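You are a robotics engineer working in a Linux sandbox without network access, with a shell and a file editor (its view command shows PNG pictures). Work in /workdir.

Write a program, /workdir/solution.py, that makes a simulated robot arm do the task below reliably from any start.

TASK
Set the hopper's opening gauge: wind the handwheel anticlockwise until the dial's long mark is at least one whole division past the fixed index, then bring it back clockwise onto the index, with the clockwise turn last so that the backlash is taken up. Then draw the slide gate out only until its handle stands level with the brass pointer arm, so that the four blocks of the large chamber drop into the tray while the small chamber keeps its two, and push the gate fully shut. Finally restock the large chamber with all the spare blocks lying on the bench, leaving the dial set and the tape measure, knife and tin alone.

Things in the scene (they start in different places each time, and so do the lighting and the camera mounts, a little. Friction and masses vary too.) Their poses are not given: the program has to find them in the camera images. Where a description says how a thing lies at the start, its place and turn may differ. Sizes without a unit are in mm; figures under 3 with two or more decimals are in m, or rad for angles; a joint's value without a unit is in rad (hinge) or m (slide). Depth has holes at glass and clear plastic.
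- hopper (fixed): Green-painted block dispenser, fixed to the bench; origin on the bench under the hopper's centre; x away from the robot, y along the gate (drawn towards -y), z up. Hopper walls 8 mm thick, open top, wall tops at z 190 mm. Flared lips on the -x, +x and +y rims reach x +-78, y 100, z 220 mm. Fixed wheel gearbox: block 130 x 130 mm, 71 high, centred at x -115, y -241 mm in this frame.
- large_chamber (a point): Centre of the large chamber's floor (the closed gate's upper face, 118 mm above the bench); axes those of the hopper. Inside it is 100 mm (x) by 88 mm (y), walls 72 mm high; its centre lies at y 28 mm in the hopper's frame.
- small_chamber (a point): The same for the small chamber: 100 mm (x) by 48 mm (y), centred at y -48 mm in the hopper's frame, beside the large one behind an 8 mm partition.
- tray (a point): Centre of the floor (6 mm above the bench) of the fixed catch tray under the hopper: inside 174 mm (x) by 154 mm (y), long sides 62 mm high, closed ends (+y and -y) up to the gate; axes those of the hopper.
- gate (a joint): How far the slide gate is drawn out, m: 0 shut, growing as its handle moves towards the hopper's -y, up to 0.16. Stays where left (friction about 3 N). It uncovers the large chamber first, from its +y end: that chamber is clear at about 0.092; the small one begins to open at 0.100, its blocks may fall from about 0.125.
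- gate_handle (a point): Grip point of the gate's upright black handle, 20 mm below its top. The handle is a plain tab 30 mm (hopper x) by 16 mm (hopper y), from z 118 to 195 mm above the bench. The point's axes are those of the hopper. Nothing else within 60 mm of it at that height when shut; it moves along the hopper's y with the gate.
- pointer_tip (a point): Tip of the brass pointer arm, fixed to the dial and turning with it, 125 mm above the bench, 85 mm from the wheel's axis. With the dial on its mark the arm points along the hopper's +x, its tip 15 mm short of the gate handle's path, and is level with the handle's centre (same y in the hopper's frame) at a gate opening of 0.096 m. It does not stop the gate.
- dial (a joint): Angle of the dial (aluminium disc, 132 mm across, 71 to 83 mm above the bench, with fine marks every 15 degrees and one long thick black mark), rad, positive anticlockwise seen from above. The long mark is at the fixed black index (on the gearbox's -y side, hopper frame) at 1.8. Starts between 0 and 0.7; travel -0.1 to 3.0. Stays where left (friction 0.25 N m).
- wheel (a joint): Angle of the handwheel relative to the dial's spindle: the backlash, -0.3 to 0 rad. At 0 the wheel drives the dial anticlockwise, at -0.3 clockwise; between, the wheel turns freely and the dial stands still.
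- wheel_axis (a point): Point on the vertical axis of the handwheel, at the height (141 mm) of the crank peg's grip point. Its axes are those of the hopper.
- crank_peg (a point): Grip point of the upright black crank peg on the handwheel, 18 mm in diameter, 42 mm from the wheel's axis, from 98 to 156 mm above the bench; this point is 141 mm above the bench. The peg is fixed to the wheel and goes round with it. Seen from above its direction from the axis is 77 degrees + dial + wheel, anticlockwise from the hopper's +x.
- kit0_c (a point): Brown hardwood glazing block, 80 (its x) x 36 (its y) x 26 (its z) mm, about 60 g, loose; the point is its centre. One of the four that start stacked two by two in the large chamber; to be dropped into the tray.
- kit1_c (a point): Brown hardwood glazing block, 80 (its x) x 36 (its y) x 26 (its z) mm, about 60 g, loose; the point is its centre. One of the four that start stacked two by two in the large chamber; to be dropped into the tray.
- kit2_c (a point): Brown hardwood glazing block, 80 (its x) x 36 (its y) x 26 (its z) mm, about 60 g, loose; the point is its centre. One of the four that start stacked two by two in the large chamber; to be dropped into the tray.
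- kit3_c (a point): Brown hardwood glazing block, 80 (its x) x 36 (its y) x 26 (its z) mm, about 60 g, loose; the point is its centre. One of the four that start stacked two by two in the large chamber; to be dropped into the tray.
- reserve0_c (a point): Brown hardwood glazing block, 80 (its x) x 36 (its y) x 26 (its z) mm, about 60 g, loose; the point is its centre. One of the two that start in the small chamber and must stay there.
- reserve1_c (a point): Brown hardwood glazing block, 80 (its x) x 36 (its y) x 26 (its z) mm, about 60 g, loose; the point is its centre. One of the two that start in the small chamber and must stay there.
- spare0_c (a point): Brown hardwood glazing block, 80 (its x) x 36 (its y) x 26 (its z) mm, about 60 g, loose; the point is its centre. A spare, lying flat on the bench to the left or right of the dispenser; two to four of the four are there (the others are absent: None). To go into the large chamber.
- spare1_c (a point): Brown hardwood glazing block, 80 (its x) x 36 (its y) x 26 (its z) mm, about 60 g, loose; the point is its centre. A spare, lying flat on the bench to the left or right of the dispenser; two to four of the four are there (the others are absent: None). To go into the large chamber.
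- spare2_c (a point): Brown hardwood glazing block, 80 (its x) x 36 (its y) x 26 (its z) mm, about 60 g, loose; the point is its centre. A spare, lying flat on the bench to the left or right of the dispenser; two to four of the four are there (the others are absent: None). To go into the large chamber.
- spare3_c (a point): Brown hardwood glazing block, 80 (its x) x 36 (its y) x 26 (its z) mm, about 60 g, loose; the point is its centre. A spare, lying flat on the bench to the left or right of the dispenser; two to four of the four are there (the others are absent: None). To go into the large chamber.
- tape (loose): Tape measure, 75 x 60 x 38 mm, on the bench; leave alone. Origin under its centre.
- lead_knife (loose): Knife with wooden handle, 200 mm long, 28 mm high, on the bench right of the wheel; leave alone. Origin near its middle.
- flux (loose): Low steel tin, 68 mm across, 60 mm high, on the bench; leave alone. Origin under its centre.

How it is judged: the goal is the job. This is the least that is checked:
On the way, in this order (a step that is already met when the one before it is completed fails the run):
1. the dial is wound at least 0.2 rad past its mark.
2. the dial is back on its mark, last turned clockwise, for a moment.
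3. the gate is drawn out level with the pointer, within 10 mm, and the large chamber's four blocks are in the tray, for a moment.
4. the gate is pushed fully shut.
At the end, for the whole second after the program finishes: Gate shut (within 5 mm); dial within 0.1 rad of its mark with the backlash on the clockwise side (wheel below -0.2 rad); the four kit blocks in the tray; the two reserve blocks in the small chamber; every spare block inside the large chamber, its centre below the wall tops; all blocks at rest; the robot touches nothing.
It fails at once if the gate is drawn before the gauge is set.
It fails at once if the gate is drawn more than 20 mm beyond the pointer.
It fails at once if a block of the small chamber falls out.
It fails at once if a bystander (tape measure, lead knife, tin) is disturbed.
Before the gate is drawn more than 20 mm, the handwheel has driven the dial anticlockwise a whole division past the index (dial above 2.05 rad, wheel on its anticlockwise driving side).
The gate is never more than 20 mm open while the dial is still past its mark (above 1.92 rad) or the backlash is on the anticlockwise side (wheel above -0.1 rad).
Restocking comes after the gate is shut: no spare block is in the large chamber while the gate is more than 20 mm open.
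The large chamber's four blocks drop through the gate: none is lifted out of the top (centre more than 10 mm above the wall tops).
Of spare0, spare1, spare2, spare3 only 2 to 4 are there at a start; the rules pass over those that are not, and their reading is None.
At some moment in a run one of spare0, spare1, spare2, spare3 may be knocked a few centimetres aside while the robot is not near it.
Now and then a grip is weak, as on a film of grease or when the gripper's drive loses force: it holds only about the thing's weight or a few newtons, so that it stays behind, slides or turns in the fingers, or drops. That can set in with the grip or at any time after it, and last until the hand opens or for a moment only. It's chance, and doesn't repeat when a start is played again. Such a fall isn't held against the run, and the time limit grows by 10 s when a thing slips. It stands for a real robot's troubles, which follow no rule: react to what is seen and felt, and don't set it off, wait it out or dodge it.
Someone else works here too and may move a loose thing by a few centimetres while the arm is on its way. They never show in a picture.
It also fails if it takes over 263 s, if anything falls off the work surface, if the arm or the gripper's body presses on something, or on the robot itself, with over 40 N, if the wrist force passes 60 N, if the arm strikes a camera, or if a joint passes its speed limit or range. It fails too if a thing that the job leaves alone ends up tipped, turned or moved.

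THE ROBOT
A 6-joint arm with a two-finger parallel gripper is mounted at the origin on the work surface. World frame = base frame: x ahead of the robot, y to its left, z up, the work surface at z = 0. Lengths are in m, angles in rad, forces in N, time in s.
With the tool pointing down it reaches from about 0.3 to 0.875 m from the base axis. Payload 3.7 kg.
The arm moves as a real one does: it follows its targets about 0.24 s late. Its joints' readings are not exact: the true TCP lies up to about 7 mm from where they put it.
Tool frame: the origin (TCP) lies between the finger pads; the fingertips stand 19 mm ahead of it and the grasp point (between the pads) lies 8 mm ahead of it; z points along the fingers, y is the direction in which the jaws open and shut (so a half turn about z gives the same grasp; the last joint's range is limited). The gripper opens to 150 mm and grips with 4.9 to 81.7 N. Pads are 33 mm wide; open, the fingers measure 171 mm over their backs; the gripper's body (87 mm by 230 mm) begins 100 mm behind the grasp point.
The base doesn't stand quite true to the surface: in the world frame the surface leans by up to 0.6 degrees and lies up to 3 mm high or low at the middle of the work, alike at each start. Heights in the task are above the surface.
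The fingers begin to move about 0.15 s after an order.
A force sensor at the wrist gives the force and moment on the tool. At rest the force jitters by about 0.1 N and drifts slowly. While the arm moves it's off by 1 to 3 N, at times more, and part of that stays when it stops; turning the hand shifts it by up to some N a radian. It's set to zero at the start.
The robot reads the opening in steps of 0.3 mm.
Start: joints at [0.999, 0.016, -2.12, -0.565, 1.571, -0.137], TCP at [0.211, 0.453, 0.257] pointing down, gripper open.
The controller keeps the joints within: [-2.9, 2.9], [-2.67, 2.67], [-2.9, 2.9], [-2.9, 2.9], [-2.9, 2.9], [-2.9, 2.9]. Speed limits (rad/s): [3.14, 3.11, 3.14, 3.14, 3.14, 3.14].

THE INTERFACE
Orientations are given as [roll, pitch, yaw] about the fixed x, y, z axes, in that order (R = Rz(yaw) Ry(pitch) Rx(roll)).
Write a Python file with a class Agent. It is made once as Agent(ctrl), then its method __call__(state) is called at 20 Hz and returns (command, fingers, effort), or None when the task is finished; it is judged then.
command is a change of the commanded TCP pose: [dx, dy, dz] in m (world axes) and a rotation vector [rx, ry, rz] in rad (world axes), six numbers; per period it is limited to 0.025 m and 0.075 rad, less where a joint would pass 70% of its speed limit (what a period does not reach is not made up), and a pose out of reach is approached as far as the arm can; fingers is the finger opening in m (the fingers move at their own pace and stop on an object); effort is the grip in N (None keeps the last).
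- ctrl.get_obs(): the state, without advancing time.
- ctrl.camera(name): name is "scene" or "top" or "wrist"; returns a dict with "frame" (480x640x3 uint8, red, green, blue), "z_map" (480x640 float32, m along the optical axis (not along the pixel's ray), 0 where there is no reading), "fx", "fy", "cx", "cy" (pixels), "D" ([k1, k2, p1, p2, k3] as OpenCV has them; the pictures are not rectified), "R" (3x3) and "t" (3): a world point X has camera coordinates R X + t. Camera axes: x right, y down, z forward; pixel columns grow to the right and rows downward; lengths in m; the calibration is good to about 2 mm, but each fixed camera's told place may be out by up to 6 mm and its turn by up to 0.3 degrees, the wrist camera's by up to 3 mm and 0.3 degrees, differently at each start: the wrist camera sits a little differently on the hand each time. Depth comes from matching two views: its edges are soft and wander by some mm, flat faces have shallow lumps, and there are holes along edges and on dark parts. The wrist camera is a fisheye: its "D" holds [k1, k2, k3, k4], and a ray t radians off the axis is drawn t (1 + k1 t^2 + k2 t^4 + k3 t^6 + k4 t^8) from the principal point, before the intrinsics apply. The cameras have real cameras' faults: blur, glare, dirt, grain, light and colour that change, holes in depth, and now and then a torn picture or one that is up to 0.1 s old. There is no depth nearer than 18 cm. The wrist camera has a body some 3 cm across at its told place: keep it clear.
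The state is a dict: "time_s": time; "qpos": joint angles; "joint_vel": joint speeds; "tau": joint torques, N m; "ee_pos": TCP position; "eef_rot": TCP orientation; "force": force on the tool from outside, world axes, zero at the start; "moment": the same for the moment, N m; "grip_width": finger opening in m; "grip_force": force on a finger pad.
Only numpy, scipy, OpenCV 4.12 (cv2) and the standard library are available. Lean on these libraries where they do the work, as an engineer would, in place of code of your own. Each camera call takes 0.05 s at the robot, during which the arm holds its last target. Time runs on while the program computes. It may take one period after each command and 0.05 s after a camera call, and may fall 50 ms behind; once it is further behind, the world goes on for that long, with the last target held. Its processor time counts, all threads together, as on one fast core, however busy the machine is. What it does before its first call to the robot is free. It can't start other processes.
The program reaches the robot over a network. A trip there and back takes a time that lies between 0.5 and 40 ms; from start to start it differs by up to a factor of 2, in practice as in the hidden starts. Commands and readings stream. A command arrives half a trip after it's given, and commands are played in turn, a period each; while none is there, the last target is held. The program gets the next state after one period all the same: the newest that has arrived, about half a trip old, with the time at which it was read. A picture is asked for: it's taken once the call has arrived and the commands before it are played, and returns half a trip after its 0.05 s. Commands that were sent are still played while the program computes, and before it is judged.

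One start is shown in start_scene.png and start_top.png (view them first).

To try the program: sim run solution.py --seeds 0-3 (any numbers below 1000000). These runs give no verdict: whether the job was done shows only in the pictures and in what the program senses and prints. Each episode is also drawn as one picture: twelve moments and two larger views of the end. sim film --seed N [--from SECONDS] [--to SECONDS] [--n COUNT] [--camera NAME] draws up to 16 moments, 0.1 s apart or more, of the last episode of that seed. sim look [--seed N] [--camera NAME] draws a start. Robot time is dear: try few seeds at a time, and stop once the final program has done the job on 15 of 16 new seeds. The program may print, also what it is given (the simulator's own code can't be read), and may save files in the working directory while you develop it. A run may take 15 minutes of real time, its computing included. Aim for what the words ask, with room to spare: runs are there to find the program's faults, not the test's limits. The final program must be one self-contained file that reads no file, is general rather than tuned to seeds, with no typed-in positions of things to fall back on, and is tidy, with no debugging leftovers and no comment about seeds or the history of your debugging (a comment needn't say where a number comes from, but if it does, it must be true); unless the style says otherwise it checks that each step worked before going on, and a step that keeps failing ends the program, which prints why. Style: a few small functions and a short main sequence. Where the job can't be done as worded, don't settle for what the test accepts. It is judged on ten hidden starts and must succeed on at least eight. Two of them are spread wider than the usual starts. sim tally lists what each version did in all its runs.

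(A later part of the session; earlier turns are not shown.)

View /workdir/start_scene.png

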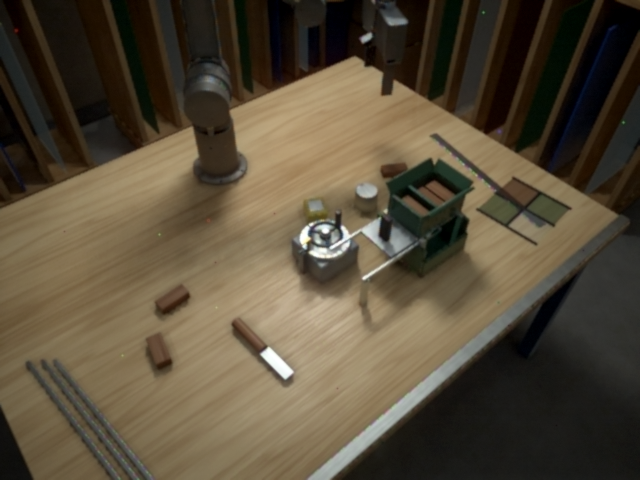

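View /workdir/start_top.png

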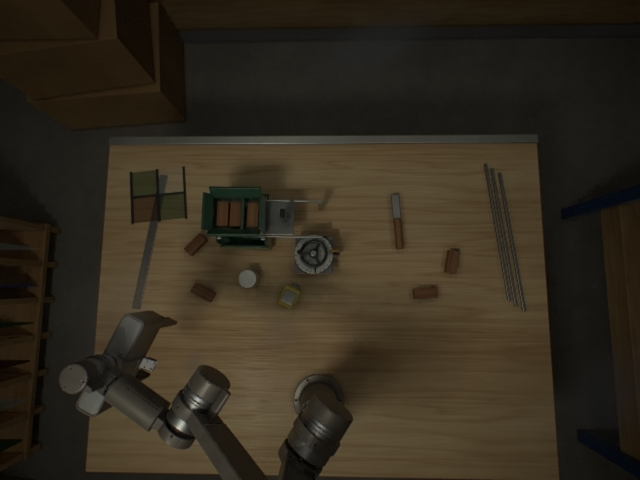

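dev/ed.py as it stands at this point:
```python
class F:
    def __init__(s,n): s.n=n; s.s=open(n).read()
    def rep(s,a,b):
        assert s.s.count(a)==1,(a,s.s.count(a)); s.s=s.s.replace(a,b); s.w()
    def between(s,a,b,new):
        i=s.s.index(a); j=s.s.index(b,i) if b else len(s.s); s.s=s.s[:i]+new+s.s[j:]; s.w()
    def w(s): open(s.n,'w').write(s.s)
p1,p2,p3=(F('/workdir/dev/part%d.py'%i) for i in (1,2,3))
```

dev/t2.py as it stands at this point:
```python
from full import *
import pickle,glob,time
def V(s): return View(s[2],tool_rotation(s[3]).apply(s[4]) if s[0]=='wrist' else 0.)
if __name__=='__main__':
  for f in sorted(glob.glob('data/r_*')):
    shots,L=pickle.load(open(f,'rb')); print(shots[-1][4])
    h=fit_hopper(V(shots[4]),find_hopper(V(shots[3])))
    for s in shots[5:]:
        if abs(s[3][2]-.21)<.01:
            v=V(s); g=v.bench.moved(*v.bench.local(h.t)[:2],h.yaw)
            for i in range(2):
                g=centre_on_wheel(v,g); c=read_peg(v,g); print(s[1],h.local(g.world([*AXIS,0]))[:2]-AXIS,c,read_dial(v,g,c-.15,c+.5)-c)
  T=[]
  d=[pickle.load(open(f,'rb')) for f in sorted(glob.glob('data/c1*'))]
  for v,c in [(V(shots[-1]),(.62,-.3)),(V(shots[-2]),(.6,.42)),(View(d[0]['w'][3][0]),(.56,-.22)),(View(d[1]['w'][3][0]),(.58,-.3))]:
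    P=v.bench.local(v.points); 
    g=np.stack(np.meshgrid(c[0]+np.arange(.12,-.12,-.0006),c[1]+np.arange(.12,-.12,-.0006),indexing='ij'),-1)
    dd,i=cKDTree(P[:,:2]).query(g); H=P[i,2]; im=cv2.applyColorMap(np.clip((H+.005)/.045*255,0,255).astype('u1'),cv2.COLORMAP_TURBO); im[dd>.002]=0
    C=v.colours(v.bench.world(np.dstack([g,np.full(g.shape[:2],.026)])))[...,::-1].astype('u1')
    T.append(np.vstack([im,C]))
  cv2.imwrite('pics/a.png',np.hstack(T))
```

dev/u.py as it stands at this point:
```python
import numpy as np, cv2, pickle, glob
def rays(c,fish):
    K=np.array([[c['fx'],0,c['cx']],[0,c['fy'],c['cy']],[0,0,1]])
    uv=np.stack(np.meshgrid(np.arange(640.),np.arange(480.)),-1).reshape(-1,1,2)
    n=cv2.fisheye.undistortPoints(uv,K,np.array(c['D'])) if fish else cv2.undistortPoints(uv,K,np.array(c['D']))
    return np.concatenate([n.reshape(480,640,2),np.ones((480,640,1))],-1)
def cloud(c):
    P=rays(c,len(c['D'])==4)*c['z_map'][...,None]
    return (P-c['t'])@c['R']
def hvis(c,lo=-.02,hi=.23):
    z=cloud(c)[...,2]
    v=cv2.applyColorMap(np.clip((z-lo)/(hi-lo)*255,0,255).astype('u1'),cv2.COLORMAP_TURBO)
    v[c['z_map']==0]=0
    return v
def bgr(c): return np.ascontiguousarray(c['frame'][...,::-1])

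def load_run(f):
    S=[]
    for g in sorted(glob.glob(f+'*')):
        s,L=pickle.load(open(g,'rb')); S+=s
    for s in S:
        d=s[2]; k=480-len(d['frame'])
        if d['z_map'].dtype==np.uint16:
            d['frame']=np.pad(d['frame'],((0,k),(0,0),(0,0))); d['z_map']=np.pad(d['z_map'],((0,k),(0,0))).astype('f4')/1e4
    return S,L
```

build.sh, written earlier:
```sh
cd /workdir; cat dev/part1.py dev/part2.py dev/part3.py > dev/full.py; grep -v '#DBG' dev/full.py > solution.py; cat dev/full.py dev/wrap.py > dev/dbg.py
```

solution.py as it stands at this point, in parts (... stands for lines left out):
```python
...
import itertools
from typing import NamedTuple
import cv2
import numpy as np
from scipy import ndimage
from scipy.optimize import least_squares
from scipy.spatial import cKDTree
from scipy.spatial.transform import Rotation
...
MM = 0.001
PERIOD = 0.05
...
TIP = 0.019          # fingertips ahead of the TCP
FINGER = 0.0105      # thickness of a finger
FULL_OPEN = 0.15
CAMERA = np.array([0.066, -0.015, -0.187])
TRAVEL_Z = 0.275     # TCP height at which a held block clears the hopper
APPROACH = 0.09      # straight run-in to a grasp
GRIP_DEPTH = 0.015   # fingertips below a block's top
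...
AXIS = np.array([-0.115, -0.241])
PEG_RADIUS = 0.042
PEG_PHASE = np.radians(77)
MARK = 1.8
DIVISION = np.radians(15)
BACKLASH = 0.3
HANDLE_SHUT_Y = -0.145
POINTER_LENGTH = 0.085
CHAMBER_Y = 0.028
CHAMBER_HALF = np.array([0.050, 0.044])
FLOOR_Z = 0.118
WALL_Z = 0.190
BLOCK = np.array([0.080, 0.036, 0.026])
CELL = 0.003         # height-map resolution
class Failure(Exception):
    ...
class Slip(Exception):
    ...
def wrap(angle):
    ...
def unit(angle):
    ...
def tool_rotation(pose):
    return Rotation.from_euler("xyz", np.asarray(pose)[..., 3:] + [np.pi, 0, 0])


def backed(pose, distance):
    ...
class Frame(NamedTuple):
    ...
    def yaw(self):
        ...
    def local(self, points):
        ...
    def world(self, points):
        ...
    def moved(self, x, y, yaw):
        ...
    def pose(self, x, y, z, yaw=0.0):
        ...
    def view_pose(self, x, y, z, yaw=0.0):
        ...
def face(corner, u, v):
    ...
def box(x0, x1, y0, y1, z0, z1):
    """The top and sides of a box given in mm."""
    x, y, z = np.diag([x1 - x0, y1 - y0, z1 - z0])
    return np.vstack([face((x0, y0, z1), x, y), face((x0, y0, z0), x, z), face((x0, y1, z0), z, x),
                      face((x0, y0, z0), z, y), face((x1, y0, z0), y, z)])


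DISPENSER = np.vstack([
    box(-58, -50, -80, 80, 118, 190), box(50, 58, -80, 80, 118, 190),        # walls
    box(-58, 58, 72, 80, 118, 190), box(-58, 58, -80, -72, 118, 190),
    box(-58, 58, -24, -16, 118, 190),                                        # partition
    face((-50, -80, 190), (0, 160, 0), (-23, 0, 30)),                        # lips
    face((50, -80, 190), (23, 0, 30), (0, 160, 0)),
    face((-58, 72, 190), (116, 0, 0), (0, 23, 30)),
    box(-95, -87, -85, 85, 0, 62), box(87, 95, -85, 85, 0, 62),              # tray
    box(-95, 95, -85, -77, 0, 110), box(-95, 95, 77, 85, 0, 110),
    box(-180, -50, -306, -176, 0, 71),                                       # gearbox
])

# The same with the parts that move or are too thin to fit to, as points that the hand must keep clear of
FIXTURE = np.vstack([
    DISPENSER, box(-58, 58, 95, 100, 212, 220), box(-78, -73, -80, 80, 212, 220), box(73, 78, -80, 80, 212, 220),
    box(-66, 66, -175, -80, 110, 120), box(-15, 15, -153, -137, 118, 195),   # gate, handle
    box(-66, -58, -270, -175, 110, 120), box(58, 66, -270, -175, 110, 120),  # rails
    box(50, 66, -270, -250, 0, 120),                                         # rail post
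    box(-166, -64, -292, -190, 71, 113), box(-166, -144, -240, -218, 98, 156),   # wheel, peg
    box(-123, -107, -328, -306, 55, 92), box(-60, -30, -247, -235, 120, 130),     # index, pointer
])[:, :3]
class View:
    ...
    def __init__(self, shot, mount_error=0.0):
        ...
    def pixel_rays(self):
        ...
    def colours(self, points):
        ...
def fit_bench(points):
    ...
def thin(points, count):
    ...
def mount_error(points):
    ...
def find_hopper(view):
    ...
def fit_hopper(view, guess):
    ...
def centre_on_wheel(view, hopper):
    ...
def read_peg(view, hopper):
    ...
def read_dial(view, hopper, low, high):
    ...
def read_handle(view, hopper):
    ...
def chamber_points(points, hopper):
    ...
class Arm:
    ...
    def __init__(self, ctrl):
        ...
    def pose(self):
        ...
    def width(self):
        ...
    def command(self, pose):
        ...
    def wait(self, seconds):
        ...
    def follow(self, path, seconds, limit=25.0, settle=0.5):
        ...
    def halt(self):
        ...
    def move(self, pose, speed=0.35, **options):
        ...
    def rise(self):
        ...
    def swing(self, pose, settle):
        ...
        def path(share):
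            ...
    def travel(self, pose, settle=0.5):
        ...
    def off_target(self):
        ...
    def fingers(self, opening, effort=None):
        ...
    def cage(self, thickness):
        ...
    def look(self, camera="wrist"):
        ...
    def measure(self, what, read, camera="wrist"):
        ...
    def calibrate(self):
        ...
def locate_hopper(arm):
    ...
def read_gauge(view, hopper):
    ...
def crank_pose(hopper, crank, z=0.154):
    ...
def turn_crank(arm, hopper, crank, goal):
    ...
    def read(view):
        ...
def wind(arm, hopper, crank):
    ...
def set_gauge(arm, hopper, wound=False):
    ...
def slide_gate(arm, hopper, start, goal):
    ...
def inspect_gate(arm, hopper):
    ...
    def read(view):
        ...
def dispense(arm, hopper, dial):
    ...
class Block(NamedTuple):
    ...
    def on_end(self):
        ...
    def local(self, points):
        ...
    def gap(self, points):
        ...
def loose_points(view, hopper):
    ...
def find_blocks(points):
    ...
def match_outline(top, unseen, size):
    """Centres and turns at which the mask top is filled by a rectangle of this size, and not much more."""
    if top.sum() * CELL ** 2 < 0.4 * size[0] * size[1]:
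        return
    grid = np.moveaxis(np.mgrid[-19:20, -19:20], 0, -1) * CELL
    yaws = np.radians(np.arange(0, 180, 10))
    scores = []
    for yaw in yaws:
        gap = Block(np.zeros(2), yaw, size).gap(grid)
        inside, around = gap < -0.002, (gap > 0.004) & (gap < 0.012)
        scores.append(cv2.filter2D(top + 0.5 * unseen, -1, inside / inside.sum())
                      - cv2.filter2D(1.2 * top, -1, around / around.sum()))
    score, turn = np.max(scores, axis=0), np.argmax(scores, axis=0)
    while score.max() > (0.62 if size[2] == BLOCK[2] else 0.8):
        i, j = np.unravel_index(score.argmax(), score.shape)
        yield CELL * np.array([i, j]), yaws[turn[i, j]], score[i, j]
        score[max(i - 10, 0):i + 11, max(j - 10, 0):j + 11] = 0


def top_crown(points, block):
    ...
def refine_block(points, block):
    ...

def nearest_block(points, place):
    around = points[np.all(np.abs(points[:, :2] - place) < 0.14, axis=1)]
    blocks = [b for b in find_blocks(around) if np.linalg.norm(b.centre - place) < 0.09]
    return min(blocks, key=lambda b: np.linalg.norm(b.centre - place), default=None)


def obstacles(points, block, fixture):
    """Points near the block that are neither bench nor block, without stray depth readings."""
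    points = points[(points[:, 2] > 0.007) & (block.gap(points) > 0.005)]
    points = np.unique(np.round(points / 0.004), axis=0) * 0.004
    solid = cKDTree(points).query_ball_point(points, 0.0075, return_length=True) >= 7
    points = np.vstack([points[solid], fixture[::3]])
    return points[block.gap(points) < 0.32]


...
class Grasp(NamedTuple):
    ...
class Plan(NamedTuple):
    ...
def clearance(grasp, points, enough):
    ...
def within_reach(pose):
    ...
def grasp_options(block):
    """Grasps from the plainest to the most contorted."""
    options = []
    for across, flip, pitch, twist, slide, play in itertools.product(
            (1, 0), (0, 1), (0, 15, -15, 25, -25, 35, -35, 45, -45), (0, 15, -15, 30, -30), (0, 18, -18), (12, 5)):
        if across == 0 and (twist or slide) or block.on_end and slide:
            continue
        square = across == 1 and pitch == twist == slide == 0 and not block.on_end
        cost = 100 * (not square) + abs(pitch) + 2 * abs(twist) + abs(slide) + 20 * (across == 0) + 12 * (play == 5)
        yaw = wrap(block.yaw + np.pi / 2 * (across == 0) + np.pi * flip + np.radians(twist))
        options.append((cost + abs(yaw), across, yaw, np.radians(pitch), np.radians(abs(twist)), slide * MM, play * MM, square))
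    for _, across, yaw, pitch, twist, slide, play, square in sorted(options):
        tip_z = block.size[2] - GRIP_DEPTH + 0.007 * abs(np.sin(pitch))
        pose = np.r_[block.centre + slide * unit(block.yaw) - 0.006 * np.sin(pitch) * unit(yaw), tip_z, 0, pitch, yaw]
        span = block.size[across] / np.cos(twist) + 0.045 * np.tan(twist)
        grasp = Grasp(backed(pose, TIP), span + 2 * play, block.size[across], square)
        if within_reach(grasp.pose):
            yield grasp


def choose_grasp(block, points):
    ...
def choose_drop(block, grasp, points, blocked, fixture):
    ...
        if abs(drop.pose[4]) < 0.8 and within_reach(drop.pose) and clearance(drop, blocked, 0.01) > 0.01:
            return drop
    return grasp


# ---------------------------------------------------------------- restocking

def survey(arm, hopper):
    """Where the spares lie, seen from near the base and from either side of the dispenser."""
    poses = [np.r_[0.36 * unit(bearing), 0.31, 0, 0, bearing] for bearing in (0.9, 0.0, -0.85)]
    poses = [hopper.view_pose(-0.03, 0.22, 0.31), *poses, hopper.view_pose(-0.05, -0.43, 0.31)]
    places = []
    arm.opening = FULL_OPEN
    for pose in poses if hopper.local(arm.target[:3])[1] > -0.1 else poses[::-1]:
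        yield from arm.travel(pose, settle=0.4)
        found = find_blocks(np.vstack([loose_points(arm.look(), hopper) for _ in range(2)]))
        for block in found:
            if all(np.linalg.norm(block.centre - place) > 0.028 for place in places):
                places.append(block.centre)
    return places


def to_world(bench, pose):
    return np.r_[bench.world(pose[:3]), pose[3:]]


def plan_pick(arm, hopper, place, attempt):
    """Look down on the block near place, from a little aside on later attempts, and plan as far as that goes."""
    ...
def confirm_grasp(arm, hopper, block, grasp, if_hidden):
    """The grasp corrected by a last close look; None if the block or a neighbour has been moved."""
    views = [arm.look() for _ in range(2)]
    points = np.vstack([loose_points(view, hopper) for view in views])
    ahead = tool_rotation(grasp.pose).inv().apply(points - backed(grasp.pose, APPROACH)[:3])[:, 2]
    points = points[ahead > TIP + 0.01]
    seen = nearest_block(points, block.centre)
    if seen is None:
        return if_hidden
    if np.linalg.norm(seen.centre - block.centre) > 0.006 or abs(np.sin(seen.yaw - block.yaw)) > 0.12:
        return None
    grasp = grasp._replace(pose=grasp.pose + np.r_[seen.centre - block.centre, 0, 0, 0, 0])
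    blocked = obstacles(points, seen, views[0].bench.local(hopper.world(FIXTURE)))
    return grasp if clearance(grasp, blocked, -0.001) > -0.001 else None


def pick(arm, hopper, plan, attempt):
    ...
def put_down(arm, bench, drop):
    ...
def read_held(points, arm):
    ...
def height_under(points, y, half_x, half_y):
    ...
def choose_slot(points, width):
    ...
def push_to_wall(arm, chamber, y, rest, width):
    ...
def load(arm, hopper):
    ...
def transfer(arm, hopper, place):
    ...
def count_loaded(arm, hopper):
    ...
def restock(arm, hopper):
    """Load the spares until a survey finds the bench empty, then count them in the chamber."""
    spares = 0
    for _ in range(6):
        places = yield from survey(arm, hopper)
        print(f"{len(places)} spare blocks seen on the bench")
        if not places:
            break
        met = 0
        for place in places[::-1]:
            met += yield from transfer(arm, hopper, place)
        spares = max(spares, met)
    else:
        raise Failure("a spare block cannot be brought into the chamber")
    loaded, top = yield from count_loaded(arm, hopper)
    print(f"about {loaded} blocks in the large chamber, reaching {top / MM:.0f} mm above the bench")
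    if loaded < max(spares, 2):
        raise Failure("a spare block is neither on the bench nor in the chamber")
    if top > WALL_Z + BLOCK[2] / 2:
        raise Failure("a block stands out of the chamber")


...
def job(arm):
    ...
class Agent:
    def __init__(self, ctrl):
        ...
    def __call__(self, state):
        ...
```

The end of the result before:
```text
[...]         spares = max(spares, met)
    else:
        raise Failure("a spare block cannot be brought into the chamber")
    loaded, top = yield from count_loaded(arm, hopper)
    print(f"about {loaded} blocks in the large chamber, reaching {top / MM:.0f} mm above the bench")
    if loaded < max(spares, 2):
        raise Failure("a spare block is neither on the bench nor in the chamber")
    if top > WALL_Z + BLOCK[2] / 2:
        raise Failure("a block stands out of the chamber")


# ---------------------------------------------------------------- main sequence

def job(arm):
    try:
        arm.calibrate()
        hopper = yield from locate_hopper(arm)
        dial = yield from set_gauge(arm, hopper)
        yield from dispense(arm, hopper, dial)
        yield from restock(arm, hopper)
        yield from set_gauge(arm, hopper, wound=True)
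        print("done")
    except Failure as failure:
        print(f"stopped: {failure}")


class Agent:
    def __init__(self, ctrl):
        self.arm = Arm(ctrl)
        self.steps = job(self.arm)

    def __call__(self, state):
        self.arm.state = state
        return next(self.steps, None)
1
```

```bash
cd /workdir/dev; python3 - <<'E'
from ed import *
p1.rep("np.asarray(pose)[..., 3:]","pose[3:]")
p2.rep('''        options.append((cost + abs(yaw), across, yaw, np.radians(pitch), np.radians(abs(twist)), slide * MM, play * MM, square))
    for _, across, yaw, pitch, twist, slide, play, square in sorted(options):''','''        options.append((cost + abs(yaw), square, across, yaw, *np.radians([pitch, abs(twist)]), slide * MM, play * MM))
    for _, square, across, yaw, pitch, twist, slide, play in sorted(options):''')
p2.rep('''    """Grasps from the plainest to the most contorted."""''','''    """Grasps from the plainest to the most contorted.

    The jaws close across the width or the length; the hand may be pitched about the jaws' axis, twisted off
    square (degrees) and slid along the block, with more or less play on either side (mm)."""''')
p1.rep("box(-166, -64, -292, -190, 71, 113), box(-166, -144, -240, -218, 98, 156),   # wheel, peg","box(-166, -64, -292, -190, 71, 113), box(-166, -144, -240, -218, 98, 156),  # wheel, peg with the dial set")
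p1.rep("120, 130),     # index, pointer","120, 130),  # index, pointer")
E
cd ..; sh dev/build.sh; md5sum solution.py; for s in 100-103 104-107; do sim run solution.py --seeds $s; done | tee log2.txt
```

```text
ea9cc2ecd030461aa2b037168e4124f0  solution.py
seed 100: ran (227.27 s, 0.53 s of it while the program computed)
  peaks (forces smoothed over 0.04 s; joint_speed as a share of its limit): {'wrist_N': 14.99, 'joint_speed': 0.41}; upsets: ['spare3 knocked at 7.6 s']
  printed:
    dial 0.528 rad, wheel -0.155 rad
    dial 1.814 rad, wheel -0.300 rad
    gate 95 mm open
    gate -1 mm open
    6 spare blocks seen on the bench
    block loaded, on a level 0 mm above the chamber's floor
    setting the block down to take it afresh
    block loaded, on a level 0 mm above the chamber's floor
    block loaded, on a level 26 mm above the chamber's floor
    block loaded, on a level 26 mm above the chamber's floor
    2 spare blocks seen on the bench
    1 spare blocks seen on the bench
    2 spare blocks seen on the bench
    1 spare blocks seen on the bench
    1 spare blocks seen on the bench
    stopped: a spare block cannot be brought into the chamber
seed 101: ran (101.88 s, 0.22 s of it while the program computed)
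  peaks (forces smoothed over 0.04 s; joint_speed as a share of its limit): {'wrist_N': 19.67, 'joint_speed': 0.4}; upsets: ['spare0 knocked at 28.5 s']
  printed:
    dial 0.100 rad, wheel -0.105 rad
    dial 1.816 rad, wheel -0.310 rad
    gate 95 mm open
    gate -1 mm open
    2 spare blocks seen on the bench
    block loaded, on a level 0 mm above the chamber's floor
    block loaded, on a level 0 mm above the chamber's floor
    0 spare blocks seen on the bench
    about 2 blocks in the large chamber, reaching 143 mm above the bench
    dial 1.814 rad, wheel -0.300 rad
    done
seed 102: ran (148.31 s, 0.37 s of it while the program computed)
  peaks (forces smoothed over 0.04 s; joint_speed as a share of its limit): {'wrist_N': 15.62, 'joint_speed': 0.41}; upsets: ['spare2 knocked at 10.1 s', 'spare0 was moved 26 mm at 52.9 s']
  printed:
    dial 0.255 rad, wheel -0.075 rad
    dial 1.809 rad, wheel -0.295 rad
    gate 97 mm open
    gate -0 mm open
    4 spare blocks seen on the bench
    the block is not as it was seen; looking again
    block loaded, on a level 1 mm above the chamber's floor
    block loaded, on a level 1 mm above the chamber's floor
    block loaded, on a level 27 mm above the chamber's floor
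    block loaded, on a level 28 mm above the chamber's floor
    0 spare blocks seen on the bench
    about 4 blocks in the large chamber, reaching 171 mm above the bench
    dial 1.810 rad, wheel -0.295 rad
    done
seed 103: ran (108.55 s, 0.15 s of it while the program computed)
  peaks (forces smoothed over 0.04 s; joint_speed as a share of its limit): {'wrist_N': 22.33, 'joint_speed': 0.41}; upsets: ['spare3 knocked at 21.9 s', 'spare0 was moved 18 mm at 75.3 s']
  printed:
    dial 0.329 rad, wheel -0.140 rad
    dial 1.810 rad, wheel -0.295 rad
    gate 95 mm open
    gate -1 mm open
    2 spare blocks seen on the bench
    block loaded, on a level 0 mm above the chamber's floor
    the block is not as it was seen; looking again
    block loaded, on a level 0 mm above the chamber's floor
    0 spare blocks seen on the bench
    about 2 blocks in the large chamber, reaching 143 mm above the bench
    dial 1.813 rad, wheel -0.290 rad
    done
seed 100 drawn, picture: /workdir/pics/film_58_100.png
seed 101 drawn, picture: /workdir/pics/film_58_101.png
seed 102 drawn, picture: /workdir/pics/film_58_102.png
seed 103 drawn, picture: /workdir/pics/film_58_103.png
4 run
seed 104: ran (154.42 s, 0.4 s of it while the program computed)
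  peaks (forces smoothed over 0.04 s; joint_speed as a share of its limit): {'wrist_N': 16.37, 'joint_speed': 0.41}; upsets: ['spare0 knocked at 27.2 s']
  printed:
    dial 0.689 rad, wheel -0.210 rad
    dial 1.817 rad, wheel -0.310 rad
    gate 96 mm open
    gate 0 mm open
    4 spare blocks seen on the bench
    the block slipped from the fingers
    block loaded, on a level 1 mm above the chamber's floor
    block loaded, on a level 1 mm above the chamber's floor
    block loaded, on a level 27 mm above the chamber's floor
    block loaded, on a level 27 mm above the chamber's floor
    0 spare blocks seen on the bench
    about 4 blocks in the large chamber, reaching 170 mm above the bench
    dial 1.813 rad, wheel -0.300 rad
    done
seed 105: ran (117.39 s, 0.28 s of it while the program computed)
  peaks (forces smoothed over 0.04 s; joint_speed as a share of its limit): {'wrist_N': 20.51, 'joint_speed': 0.41}; upsets: ['spare2 knocked at 27.3 s', 'spare2 was moved 29 mm at 52.1 s']
  printed:
    dial 0.429 rad, wheel -0.070 rad
    dial 1.808 rad, wheel -0.290 rad
    gate 96 mm open
    gate -1 mm open
    2 spare blocks seen on the bench
    the block is not as it was seen; looking again
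    block loaded, on a level 1 mm above the chamber's floor
    block loaded, on a level 1 mm above the chamber's floor
    1 spare blocks seen on the bench
    0 spare blocks seen on the bench
    about 2 blocks in the large chamber, reaching 144 mm above the bench
    dial 1.814 rad, wheel -0.300 rad
    done
seed 106: ran (147.37 s, 0.42 s of it while the program computed)
  peaks (forces smoothed over 0.04 s; joint_speed as a share of its limit): {'wrist_N': 18.98, 'joint_speed': 0.4}; upsets: ['spare1 knocked at 42.2 s']
  printed:
    dial 0.292 rad, wheel -0.120 rad
    dial 1.819 rad, wheel -0.305 rad
    gate 94 mm open
    gate -1 mm open
    4 spare blocks seen on the bench
    block loaded, on a level 1 mm above the chamber's floor
    block loaded, on a level 0 mm above the chamber's floor
    block loaded, on a level 26 mm above the chamber's floor
    the block is not as it was seen; looking again
    the block is not as it was seen; looking again
    block loaded, on a level 26 mm above the chamber's floor
    0 spare blocks seen on the bench
    about 4 blocks in the large chamber, reaching 170 mm above the bench
    dial 1.820 rad, wheel -0.310 rad
    done
seed 107: ran (125.81 s, 0.35 s of it while the program computed)
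  peaks (forces smoothed over 0.04 s; joint_speed as a share of its limit): {'wrist_N': 20.0, 'joint_speed': 0.4}; upsets: ['spare1 knocked at 48.0 s']
  printed:
    dial 0.444 rad, wheel -0.235 rad
    dial 1.812 rad, wheel -0.300 rad
    gate 94 mm open
    gate -1 mm open
    3 spare blocks seen on the bench
    block loaded, on a level 0 mm above the chamber's floor
    block loaded, on a level 1 mm above the chamber's floor
    block loaded, on a level 26 mm above the chamber's floor
    0 spare blocks seen on the bench
    about 3 blocks in the large chamber, reaching 169 mm above the bench
    dial 1.809 rad, wheel -0.300 rad
    done
seed 104 drawn, picture: /workdir/pics/film_62_104.png
seed 105 drawn, picture: /workdir/pics/film_62_105.png
seed 106 drawn, picture: /workdir/pics/film_62_106.png
seed 107 drawn, picture: /workdir/pics/film_62_107.png
4 run
```

```bash
cd /workdir; sim run dev/dbg.py --seeds 100,106 > log1.txt; grep -E "seed|found|again|clear|grasp|no block|pkl|seen" log1.txt | sed 's/array//g;s/np.float64//g' | cut -c1-200 | grep -v 'found \[\]'
```

View /workdir/pics/film_58_100.png

```text
seed 100: ran (227.27 s, 0.53 s of it while the program computed)
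      41.9    found [(([ 0.372, -0.345]), 0.026), (([0.424, 0.478]), 0.026), (([0.485, 0.406]), 0.026), (([ 0.626, -0.324]), 0.026)]
      43.8    found [(([0.424, 0.479]), 0.026), (([0.486, 0.406]), 0.026)]
      45.5    found [(([ 0.369, -0.344]), 0.026), (([0.425, 0.478]), 0.026), (([0.486, 0.408]), 0.026), (([ 0.627, -0.317]), 0.026), (([ 0.685, -0.431]), 0.026)]
      47.3    found [(([ 0.371, -0.344]), 0.026), (([ 0.629, -0.318]), 0.026)]
      48.8    found [(([ 0.369, -0.344]), 0.026), (([0.428, 0.479]), 0.026), (([0.488, 0.406]), 0.026), (([ 0.629, -0.318]), 0.026), (([0.414, 0.139]), 0.036)]
      48.8 6 spare blocks seen on the bench
      50.6    no block
      51.5    no block
      52.5    no block
      55.1    no block
      56.0    no block
      56.9    no block
      58.1    grasp [ 0.628 -0.319  0.03   0.     0.     1.451] ((0.06), True) 0.0573
      61.3    again (([-0.0005, -0.0007]), 0.021)
      61.3    clear 0.0909
      81.2    grasp [ 0.481  0.405  0.031  0.    -0.262  0.292] ((0.06), False) 0.0123
      83.6    again (([ 0.0001, -0.    ]), 0.01)
      83.6    clear 0.0118
      96.9    grasp [0.349 0.376 0.03  0.    0.    0.283] ((0.06), True) 0.0388
      99.3    again (([-0.0007,  0.0002]), 0.002)
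      99.3    clear 0.0409
     112.6    grasp [0.424 0.478 0.03  0.    0.    0.628] ((0.06), True) 0.0563
     115.2    again (([-0.0002, -0.0011]), 0.014)
     115.2    clear 0.0554
     134.8    grasp [ 0.371 -0.344  0.03   0.     0.    -0.15 ] ((0.06), True) 0.153
     137.0    again (([-0.0014,  0.0002]), 0.012)
     137.0    clear 0.153
     151.1    found [(([0.402, 0.128]), 0.036)]
     157.7    found [(([0.408, 0.159]), 0.036)]
     157.7 2 spare blocks seen on the bench
     159.5    no block
     160.4    no block
     161.3    no block
     162.2    no block
     163.1    no block
     164.0    no block
     168.9    found [(([ 0.67 , -0.434]), 0.026)]
     172.3 1 spare blocks seen on the bench
     175.7    no block
     176.7    no block
     177.6    no block
     179.2    found [(([0.408, 0.16 ]), 0.036)]
     182.3    found [(([ 0.67 , -0.435]), 0.026)]
     185.8 2 spare blocks seen on the bench
     189.2    no block
     190.1    no block
     191.0    no block
     193.7    no block
     194.7    no block
     195.6    no block
     197.4    found [(([0.414, 0.139]), 0.036)]
     204.0 1 spare blocks seen on the bench
     205.8    no block
     206.7    no block
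     207.7    no block
     209.4    found [(([0.415, 0.139]), 0.036)]
     212.5    found [(([ 0.668, -0.434]), 0.026)]
     216.0 2 spare blocks seen on the bench
     219.4    no block
     220.3    no block
     221.2    no block
     223.9    no block
     224.8    no block
     225.7    no block
     225.7 data/r_224738_498.pkl
seed 106: ran (137.68 s, 0.42 s of it while the program computed)
      42.3    found [(([0.51 , 0.369]), 0.026), (([0.439, 0.275]), 0.026), (([ 0.602, -0.338]), 0.026), (([ 0.524, -0.279]), 0.026)]
      43.8    found [(([0.439, 0.274]), 0.026), (([0.51 , 0.369]), 0.026)]
      45.6    found [(([0.44 , 0.277]), 0.026), (([0.512, 0.372]), 0.026), (([ 0.601, -0.335]), 0.026), (([ 0.526, -0.275]), 0.026)]
      47.3    found [(([ 0.604, -0.333]), 0.026), (([ 0.532, -0.274]), 0.026)]
      48.9    found [(([0.437, 0.275]), 0.026), (([ 0.602, -0.334]), 0.026), (([ 0.527, -0.275]), 0.026)]
      48.9 4 spare blocks seen on the bench
      50.0    grasp [ 0.528 -0.275  0.03   0.     0.     0.483] ((0.06), True) 0.0061
      52.3    again (([-0.002 , -0.0017]), -0.001)
      52.3    clear 0.005
      72.3    grasp [ 0.601 -0.334  0.03   0.     0.    -0.987] ((0.06), True) 0.0313
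      75.1    again (([-0.0003, -0.0001]), -0.001)
      75.1    clear 0.0443
      89.1    grasp [0.439 0.275 0.03  0.    0.    0.145] ((0.06), True) 0.0123
      91.4    again (([-0.0006, -0.0009]), 0.01)
      91.4    clear 0.013
     109.5    grasp [0.511 0.369 0.03  0.    0.    0.529] ((0.06), True) 0.0306
     111.9    again (([-0.0005, -0.0017]), 0.003)
     111.9    clear 0.0098
     131.2 0 spare blocks seen on the bench
     136.3 data/r_224584_501.pkl
seed 100 drawn, picture: /workdir/pics/film_64_100.png
seed 106 drawn, picture: /workdir/pics/film_64_106.png
```

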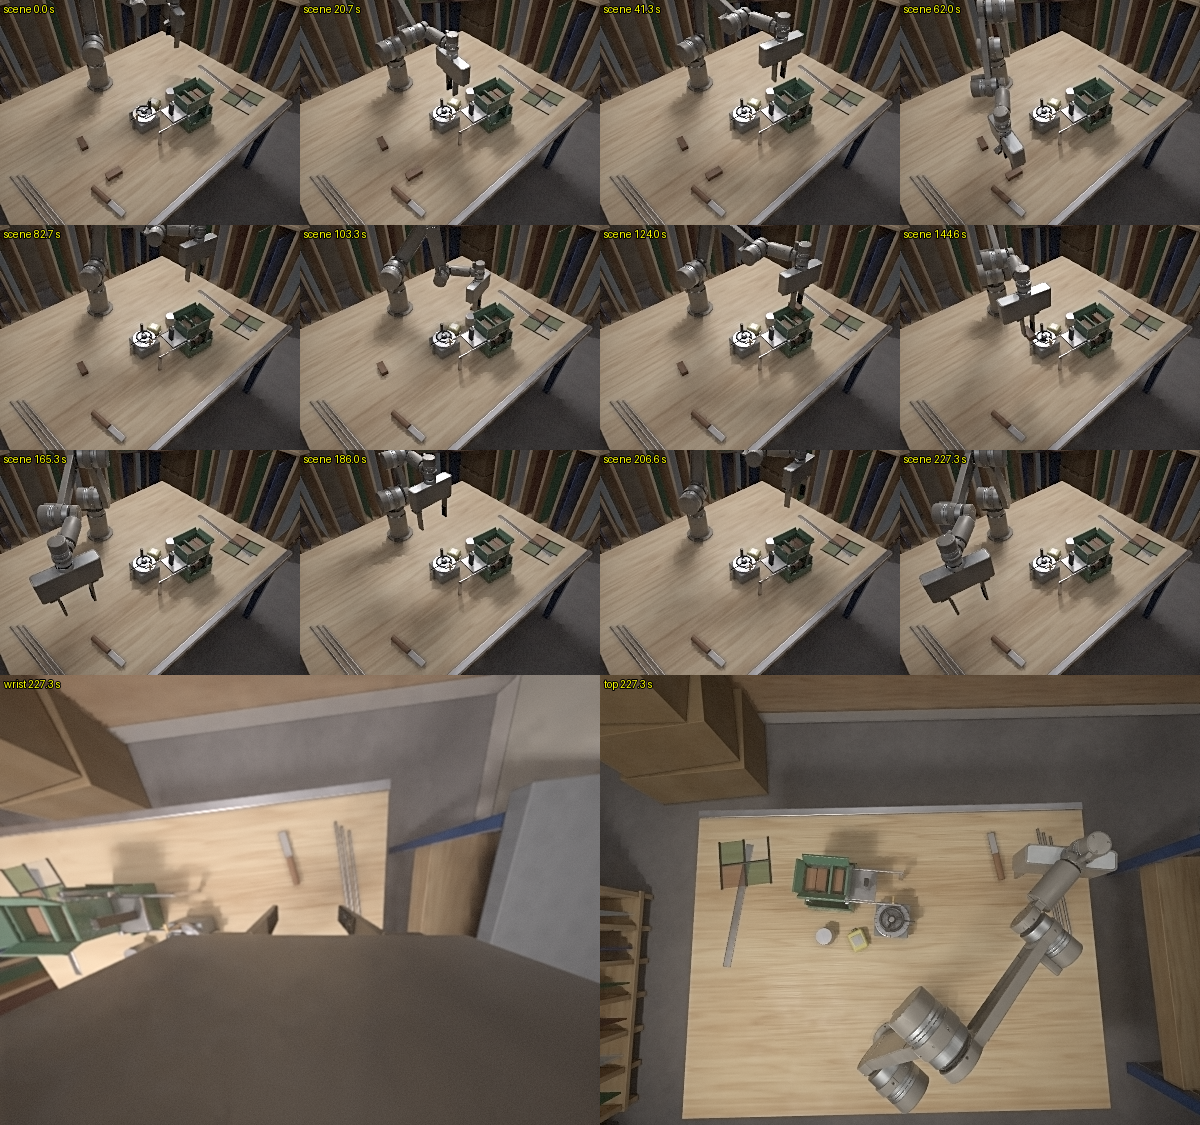

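```bash
cd /workdir; cat > dev/t7.py <<'E'
from t2 import *
from u import load_run
import full; full.print=lambda *a:None
T=[]
for f,t in [('data/r_224584_501.pkl',111.9),('data/r_224584_501.pkl',52.3),('data/r_224584_501.pkl',91.4),('data/r_224738_498.pkl',99.3)]:
    S,L=load_run(f); h=fit_hopper(V(S[4]),find_hopper(V(S[3])))
    ss=sorted(S,key=lambda s:abs(s[1]-t))[:2]; vs=[V(s) for s in ss]; P=np.vstack([loose_points(v,h) for v in vs]); P=P[P[:,2]<.085]; b=nearest_block(P,ss[0][3][:2]); O=obstacles(P,b,h.world(FIXTURE))
    im=np.zeros((450,450,3),'u1')
    for Q,r in((P,0),(O,2)):
        q=(b.local(Q)*2500+225).astype(int); c=cv2.applyColorMap(np.clip(Q[:,2]/.04*255,0,255).astype('u1')[:,None],cv2.COLORMAP_TURBO)[:,0]
        for a,cc in zip(q,c): cv2.circle(im,tuple(map(int,a)),r+1,tuple(map(int,cc)),-1)
    cv2.rectangle(im,(125,180),(325,270),(255,255,255)); T.append(np.vstack([im,vs[0].image[:330,95:545,::-1]]))
cv2.imwrite('pics/b.png',np.hstack(T))
E
python3 dev/t7.py
```

View /workdir/pics/b.png

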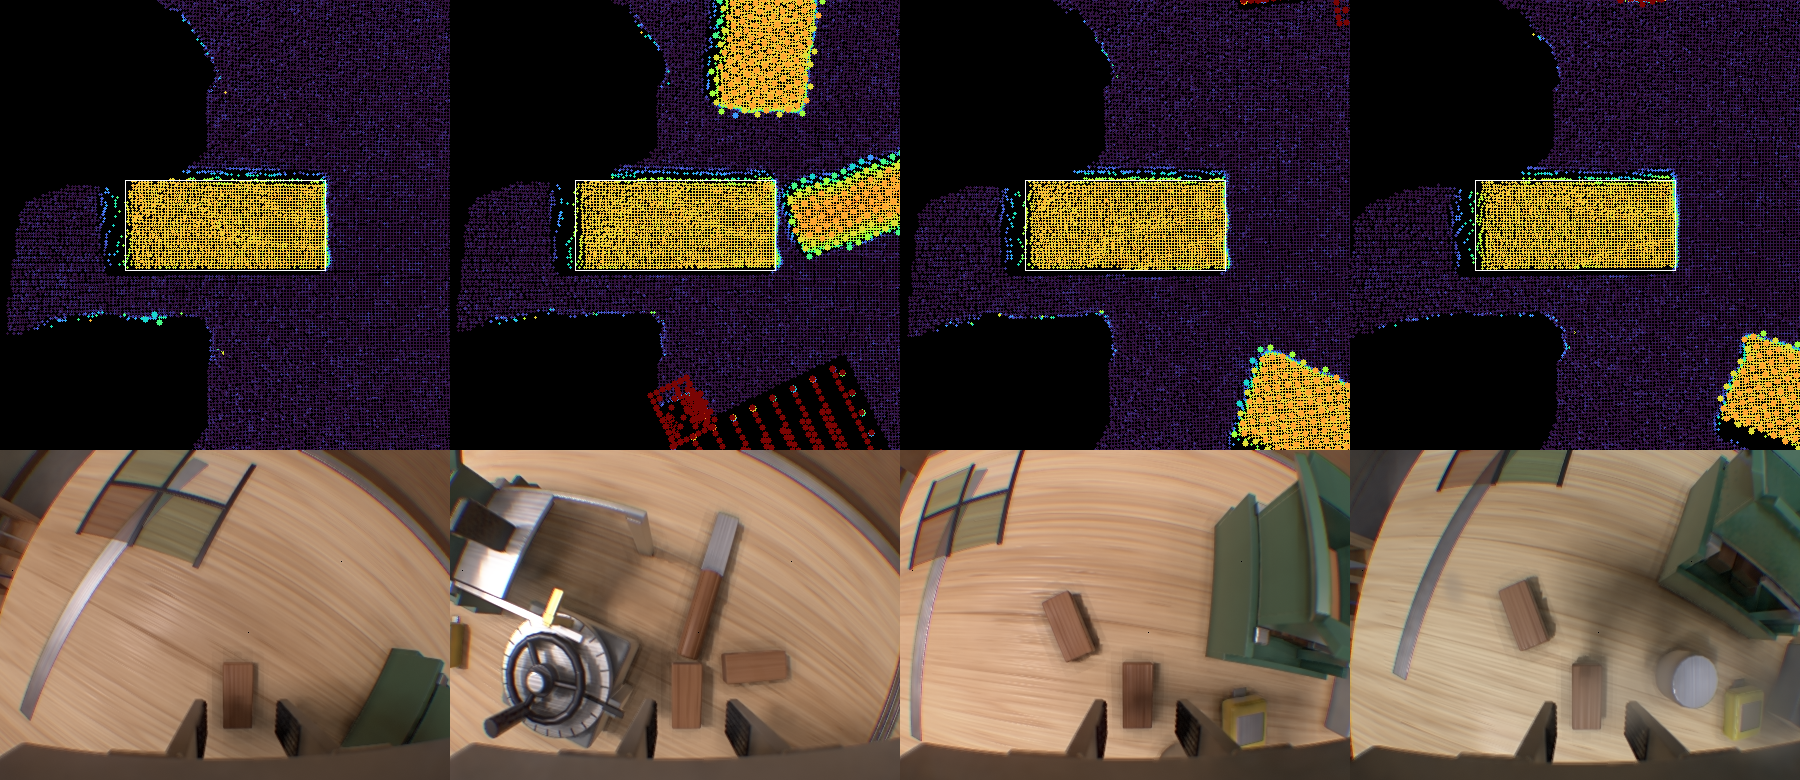

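```bash
cd /workdir/dev; python3 - <<'E'
from ed import *
p2.rep('''def obstacles(points, block, fixture):
    """Points near the block that are neither bench nor block, without stray depth readings."""''','''def obstacles(points, block, fixture, neighbours=10):
    """Points near the block that are neither bench nor block; those with few neighbours are stray readings."""''')
p2.rep("query_ball_point(points, 0.0075, return_length=True) >= 7","query_ball_point(points, 0.011, return_length=True) >= neighbours")
p2.rep("views[0].bench.local(hopper.world(FIXTURE)))\n","views[0].bench.local(hopper.world(FIXTURE)), neighbours=22)\n")
p2.rep('''    scores = []
    for yaw in yaws:''','''    flat = size[2] == BLOCK[2]
    doubt = 1.2 * top + (0 if flat else 0.5) * unseen  # a half-hidden tape measure resembles a block on edge
    scores = []
    for yaw in yaws:''')
p2.rep("cv2.filter2D(1.2 * top, -1, around","cv2.filter2D(doubt, -1, around")
p2.rep("(0.62 if size[2] == BLOCK[2] else 0.8)","(0.62 if flat else 0.8)")
p2.between("def survey","def to_world",'''def survey(arm, hopper, dismissed):
    """Where the spares lie, seen from near the base and from either side of the dispenser.

    A single sighting is passed over where a close look has already shown that there is no block."""
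    poses = [np.r_[0.36 * unit(bearing), 0.31, 0, 0, bearing] for bearing in (0.9, 0.0, -0.85)]
    poses = [hopper.view_pose(-0.03, 0.22, 0.31), *poses, hopper.view_pose(-0.05, -0.43, 0.31)]
    sightings, places = [], []
    arm.opening = FULL_OPEN
    for pose in poses if hopper.local(arm.target[:3])[1] > -0.1 else poses[::-1]:
        yield from arm.travel(pose, settle=0.4)
        sightings += [b.centre for b in find_blocks(np.vstack([loose_points(arm.look(), hopper) for _ in range(2)]))]
    near = lambda place, others, reach: sum(np.linalg.norm(place - other) < reach for other in others)
    for place in sightings:
        if not near(place, places, 0.028) and (near(place, sightings, 0.015) > 1 or not near(place, dismissed, 0.05)):
            places.append(place)
    return places


''')
p2.between("    spares = 0\n","    else:\n        raise Failure(\"a spare block cannot",'''    spares, dismissed = 0, []
    for _ in range(6):
        places = yield from survey(arm, hopper, dismissed)
        print(f"{len(places)} places on the bench to look at")
        met = 0
        for place in places[::-1]:
            if (yield from transfer(arm, hopper, place)):
                met += 1
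            else:
                dismissed.append(place)
        spares = max(spares, met)
        if not met:
            break
''')
E
cd ..; sh dev/build.sh
cat > dev/t8.py <<'E'
from t2 import *
from u import load_run
import full; full.print=lambda *a:None
for f in ['data/r_224738_498.pkl','data/r_224584_501.pkl','data/r_223687_347.pkl']:
    S,L=load_run(f); h=fit_hopper(V(S[4]),find_hopper(V(S[3])))
    for a,b in zip(S[5:],S[6:]):
        if a[1]==b[1] and a[1]>40:
            P=np.vstack([loose_points(V(s),h) for s in(a,b)])
            B=[(x.centre.round(3).tolist(),float(x.size[2])) for x in find_blocks(P) if x.size[2]>.03]
            if B and a[1]<112 or B and '347' not in f: print(f,a[1],a[3][:3].round(2),B)
            if abs(a[3][2]-.285)<.01:
                O=obstacles(P,Block(V(a).eye[:2]+[.0,0],0,BLOCK*0),np.zeros((0,3))); Q=O[abs(O[:,2]-.06)<.005]
                if len(Q)>150:
                    r=cv2.minAreaRect(Q[:,:2].astype('f4')); 
                    if max(r[1])<.1 and np.linalg.norm(r[0]-V(a).eye[:2])<.2: print('tin',np.round(r[1],4),np.linalg.norm(r[0]-V(a).eye[:2]).round(2))
E
python3 dev/t8.py; python3 dev/t7.py
```

```text
tin [0.06 0.06] 0.11
tin [0.0594 0.0594] 0.18
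tin [0.06  0.056] 0.17
tin [0.06 0.06] 0.11
tin [0.064 0.06 ] 0.09
tin [0.06 0.06] 0.11
tin [0.06 0.06] 0.09
tin [0.06 0.06] 0.11
tin [0.06 0.06] 0.11
tin [0.0465 0.0615] 0.13
tin [0.0632 0.0595] 0.11
data/r_223687_347.pkl 86.275 [ 0.24 -0.27  0.31] [([0.554, -0.267], 0.036)]
data/r_223687_347.pkl 88.1 [ 0.58 -0.38  0.31] [([0.552, -0.27], 0.036)]
data/r_223687_347.pkl 89.325 [ 0.49 -0.28  0.28] [([0.553, -0.27], 0.036)]
data/r_223687_347.pkl 90.475 [ 0.48 -0.27  0.28] [([0.552, -0.27], 0.036)]
data/r_223687_347.pkl 91.6833 [ 0.47 -0.3   0.28] [([0.552, -0.269], 0.036)]
data/r_223687_347.pkl 93.1667 [ 0.58 -0.38  0.31] [([0.552, -0.27], 0.036)]
data/r_223687_347.pkl 94.9917 [ 0.24 -0.27  0.31] [([0.554, -0.267], 0.036)]
data/r_223687_347.pkl 102.5417 [ 0.49 -0.29  0.28] [([0.552, -0.27], 0.036)]
data/r_223687_347.pkl 103.65 [ 0.48 -0.27  0.28] [([0.551, -0.27], 0.036)]
data/r_223687_347.pkl 104.8417 [ 0.47 -0.3   0.28] [([0.553, -0.269], 0.036)]
data/r_223687_347.pkl 106.3333 [ 0.58 -0.38  0.31] [([0.552, -0.27], 0.036)]
data/r_223687_347.pkl 108.2083 [ 0.24 -0.27  0.31] [([0.554, -0.267], 0.036)]
```

```bash
cd /workdir/dev; python3 - <<'E'
from ed import *
p2.rep("    points = np.vstack([points[solid], fixture[::3]])\n","""    tall = points[solid & (points[:, 2] > 0.031)]  # these lost their smeared edges: grow them back
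    grown = [tall + np.r_[0.0055 * unit(angle), 0] for angle in np.arange(4) * np.pi / 2]
    points = np.vstack([points[solid], *grown, fixture[::3]])
""")
E
cd ..; sh dev/build.sh; python3 -c "import solution"; md5sum solution.py; for s in 200-203 204-207; do sim run solution.py --seeds $s; done | tee log3.txt | grep -v -E "drawn|printed"
```

```text
ccef3c5d2773fbc08eb09e151071394b  solution.py
seed 200: ran (126.52 s, 0.29 s of it while the program computed)
  peaks (forces smoothed over 0.04 s; joint_speed as a share of its limit): {'wrist_N': 17.26, 'joint_speed': 0.4}
    dial 0.312 rad, wheel -0.200 rad
    dial 1.826 rad, wheel -0.310 rad
    gate 94 mm open
    gate -1 mm open
    3 places on the bench to look at
    block loaded, on a level 1 mm above the chamber's floor
    block loaded, on a level 1 mm above the chamber's floor
    block loaded, on a level 27 mm above the chamber's floor
    0 places on the bench to look at
    about 3 blocks in the large chamber, reaching 170 mm above the bench
    dial 1.824 rad, wheel -0.305 rad
    done
seed 201: ran (126.77 s, 0.29 s of it while the program computed)
  peaks (forces smoothed over 0.04 s; joint_speed as a share of its limit): {'wrist_N': 17.73, 'joint_speed': 0.4}; upsets: ['spare1 knocked at 10.1 s']
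    dial 0.372 rad, wheel -0.030 rad
    dial 1.819 rad, wheel -0.310 rad
    gate 94 mm open
    gate -1 mm open
    3 places on the bench to look at
    block loaded, on a level 0 mm above the chamber's floor
    block loaded, on a level 0 mm above the chamber's floor
    block loaded, on a level 26 mm above the chamber's floor
    1 places on the bench to look at
    about 3 blocks in the large chamber, reaching 169 mm above the bench
    dial 1.821 rad, wheel -0.315 rad
    done
seed 202: ran (120.65 s, 0.15 s of it while the program computed)
  peaks (forces smoothed over 0.04 s; joint_speed as a share of its limit): {'wrist_N': 20.19, 'joint_speed': 0.4}; upsets: ['spare2 knocked at 31.5 s']
    dial 0.116 rad, wheel -0.145 rad
    dial 1.810 rad, wheel -0.295 rad
    gate 97 mm open
    gate -0 mm open
    2 places on the bench to look at
    setting the block down to take it afresh
    block loaded, on a level 1 mm above the chamber's floor
    block loaded, on a level 1 mm above the chamber's floor
    1 places on the bench to look at
    about 2 blocks in the large chamber, reaching 145 mm above the bench
    dial 1.811 rad, wheel -0.310 rad
    done
seed 203: ran (151.73 s, 0.47 s of it while the program computed)
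  peaks (forces smoothed over 0.04 s; joint_speed as a share of its limit): {'wrist_N': 18.11, 'joint_speed': 0.41}; upsets: ['spare3 knocked at 13.7 s', 'spare0 was moved 23 mm at 52.2 s']
    dial 0.517 rad, wheel -0.065 rad
    dial 1.822 rad, wheel -0.320 rad
    gate 95 mm open
    gate -1 mm open
    5 places on the bench to look at
    the block is not as it was seen; looking again
    block loaded, on a level 1 mm above the chamber's floor
    block loaded, on a level 1 mm above the chamber's floor
    block loaded, on a level 27 mm above the chamber's floor
    block loaded, on a level 27 mm above the chamber's floor
    0 places on the bench to look at
    about 4 blocks in the large chamber, reaching 170 mm above the bench
    dial 1.820 rad, wheel -0.305 rad
    done
4 run
seed 204: ran (171.57 s, 0.29 s of it while the program computed)
  peaks (forces smoothed over 0.04 s; joint_speed as a share of its limit): {'wrist_N': 16.4, 'joint_speed': 0.41}; upsets: ['spare0 knocked at 22.3 s']
    dial 0.245 rad, wheel -0.070 rad
    dial 1.812 rad, wheel -0.295 rad
    gate 96 mm open
    gate -1 mm open
    4 places on the bench to look at
    block loaded, on a level 1 mm above the chamber's floor
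    block loaded, on a level 1 mm above the chamber's floor
    the block slipped from the fingers
    setting the block down to take it afresh
    block loaded, on a level 27 mm above the chamber's floor
    block loaded, on a level 27 mm above the chamber's floor
    0 places on the bench to look at
    about 4 blocks in the large chamber, reaching 170 mm above the bench
    dial 1.812 rad, wheel -0.315 rad
    done
seed 205: ran (185.92 s, 0.5 s of it while the program computed)
  peaks (forces smoothed over 0.04 s; joint_speed as a share of its limit): {'wrist_N': 16.89, 'joint_speed': 0.41}; upsets: ['spare0 knocked at 12.6 s', 'spare0 was moved 21 mm at 124.4 s']
    dial 0.574 rad, wheel -0.195 rad
    dial 1.812 rad, wheel -0.310 rad
    gate 98 mm open
    gate -0 mm open
    6 places on the bench to look at
    setting the block down to take it afresh
    the block slipped from the fingers
    block loaded, on a level 1 mm above the chamber's floor
    block loaded, on a level 1 mm above the chamber's floor
    the block is not as it was seen; looking again
    block loaded, on a level 27 mm above the chamber's floor
    block loaded, on a level 28 mm above the chamber's floor
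    0 places on the bench to look at
    about 4 blocks in the large chamber, reaching 171 mm above the bench
    dial 1.806 rad, wheel -0.295 rad
    done
seed 206: ran (141.72 s, 0.47 s of it while the program computed)
  peaks (forces smoothed over 0.04 s; joint_speed as a share of its limit): {'wrist_N': 20.91, 'joint_speed': 0.4}; upsets: ['spare1 knocked at 56.1 s', 'spare0 was moved 22 mm at 91.9 s']
    dial 0.684 rad, wheel -0.035 rad
    dial 1.814 rad, wheel -0.300 rad
    gate 94 mm open
    gate -1 mm open
    3 places on the bench to look at
    setting the block down to take it afresh
    block loaded, on a level 0 mm above the chamber's floor
    block loaded, on a level 0 mm above the chamber's floor
    block loaded, on a level 26 mm above the chamber's floor
    0 places on the bench to look at
    about 3 blocks in the large chamber, reaching 169 mm above the bench
    dial 1.817 rad, wheel -0.305 rad
    done
seed 207: ran (187.27 s, 0.33 s of it while the program computed)
  peaks (forces smoothed over 0.04 s; joint_speed as a share of its limit): {'wrist_N': 17.96, 'joint_speed': 0.4}; upsets: ['spare2 knocked at 43.1 s', 'spare0 was moved 16 mm at 88.2 s']
    dial 0.267 rad, wheel -0.220 rad
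    dial 1.817 rad, wheel -0.300 rad
    gate 95 mm open
    gate -1 mm open
    5 places on the bench to look at
    setting the block down to take it afresh
    block loaded, on a level 1 mm above the chamber's floor
    block loaded, on a level 1 mm above the chamber's floor
    the block is not as it was seen; looking again
    setting the block down to take it afresh
    block loaded, on a level 26 mm above the chamber's floor
    block loaded, on a level 27 mm above the chamber's floor
    1 places on the bench to look at
    about 4 blocks in the large chamber, reaching 170 mm above the bench
    dial 1.816 rad, wheel -0.300 rad
    done
4 run
```

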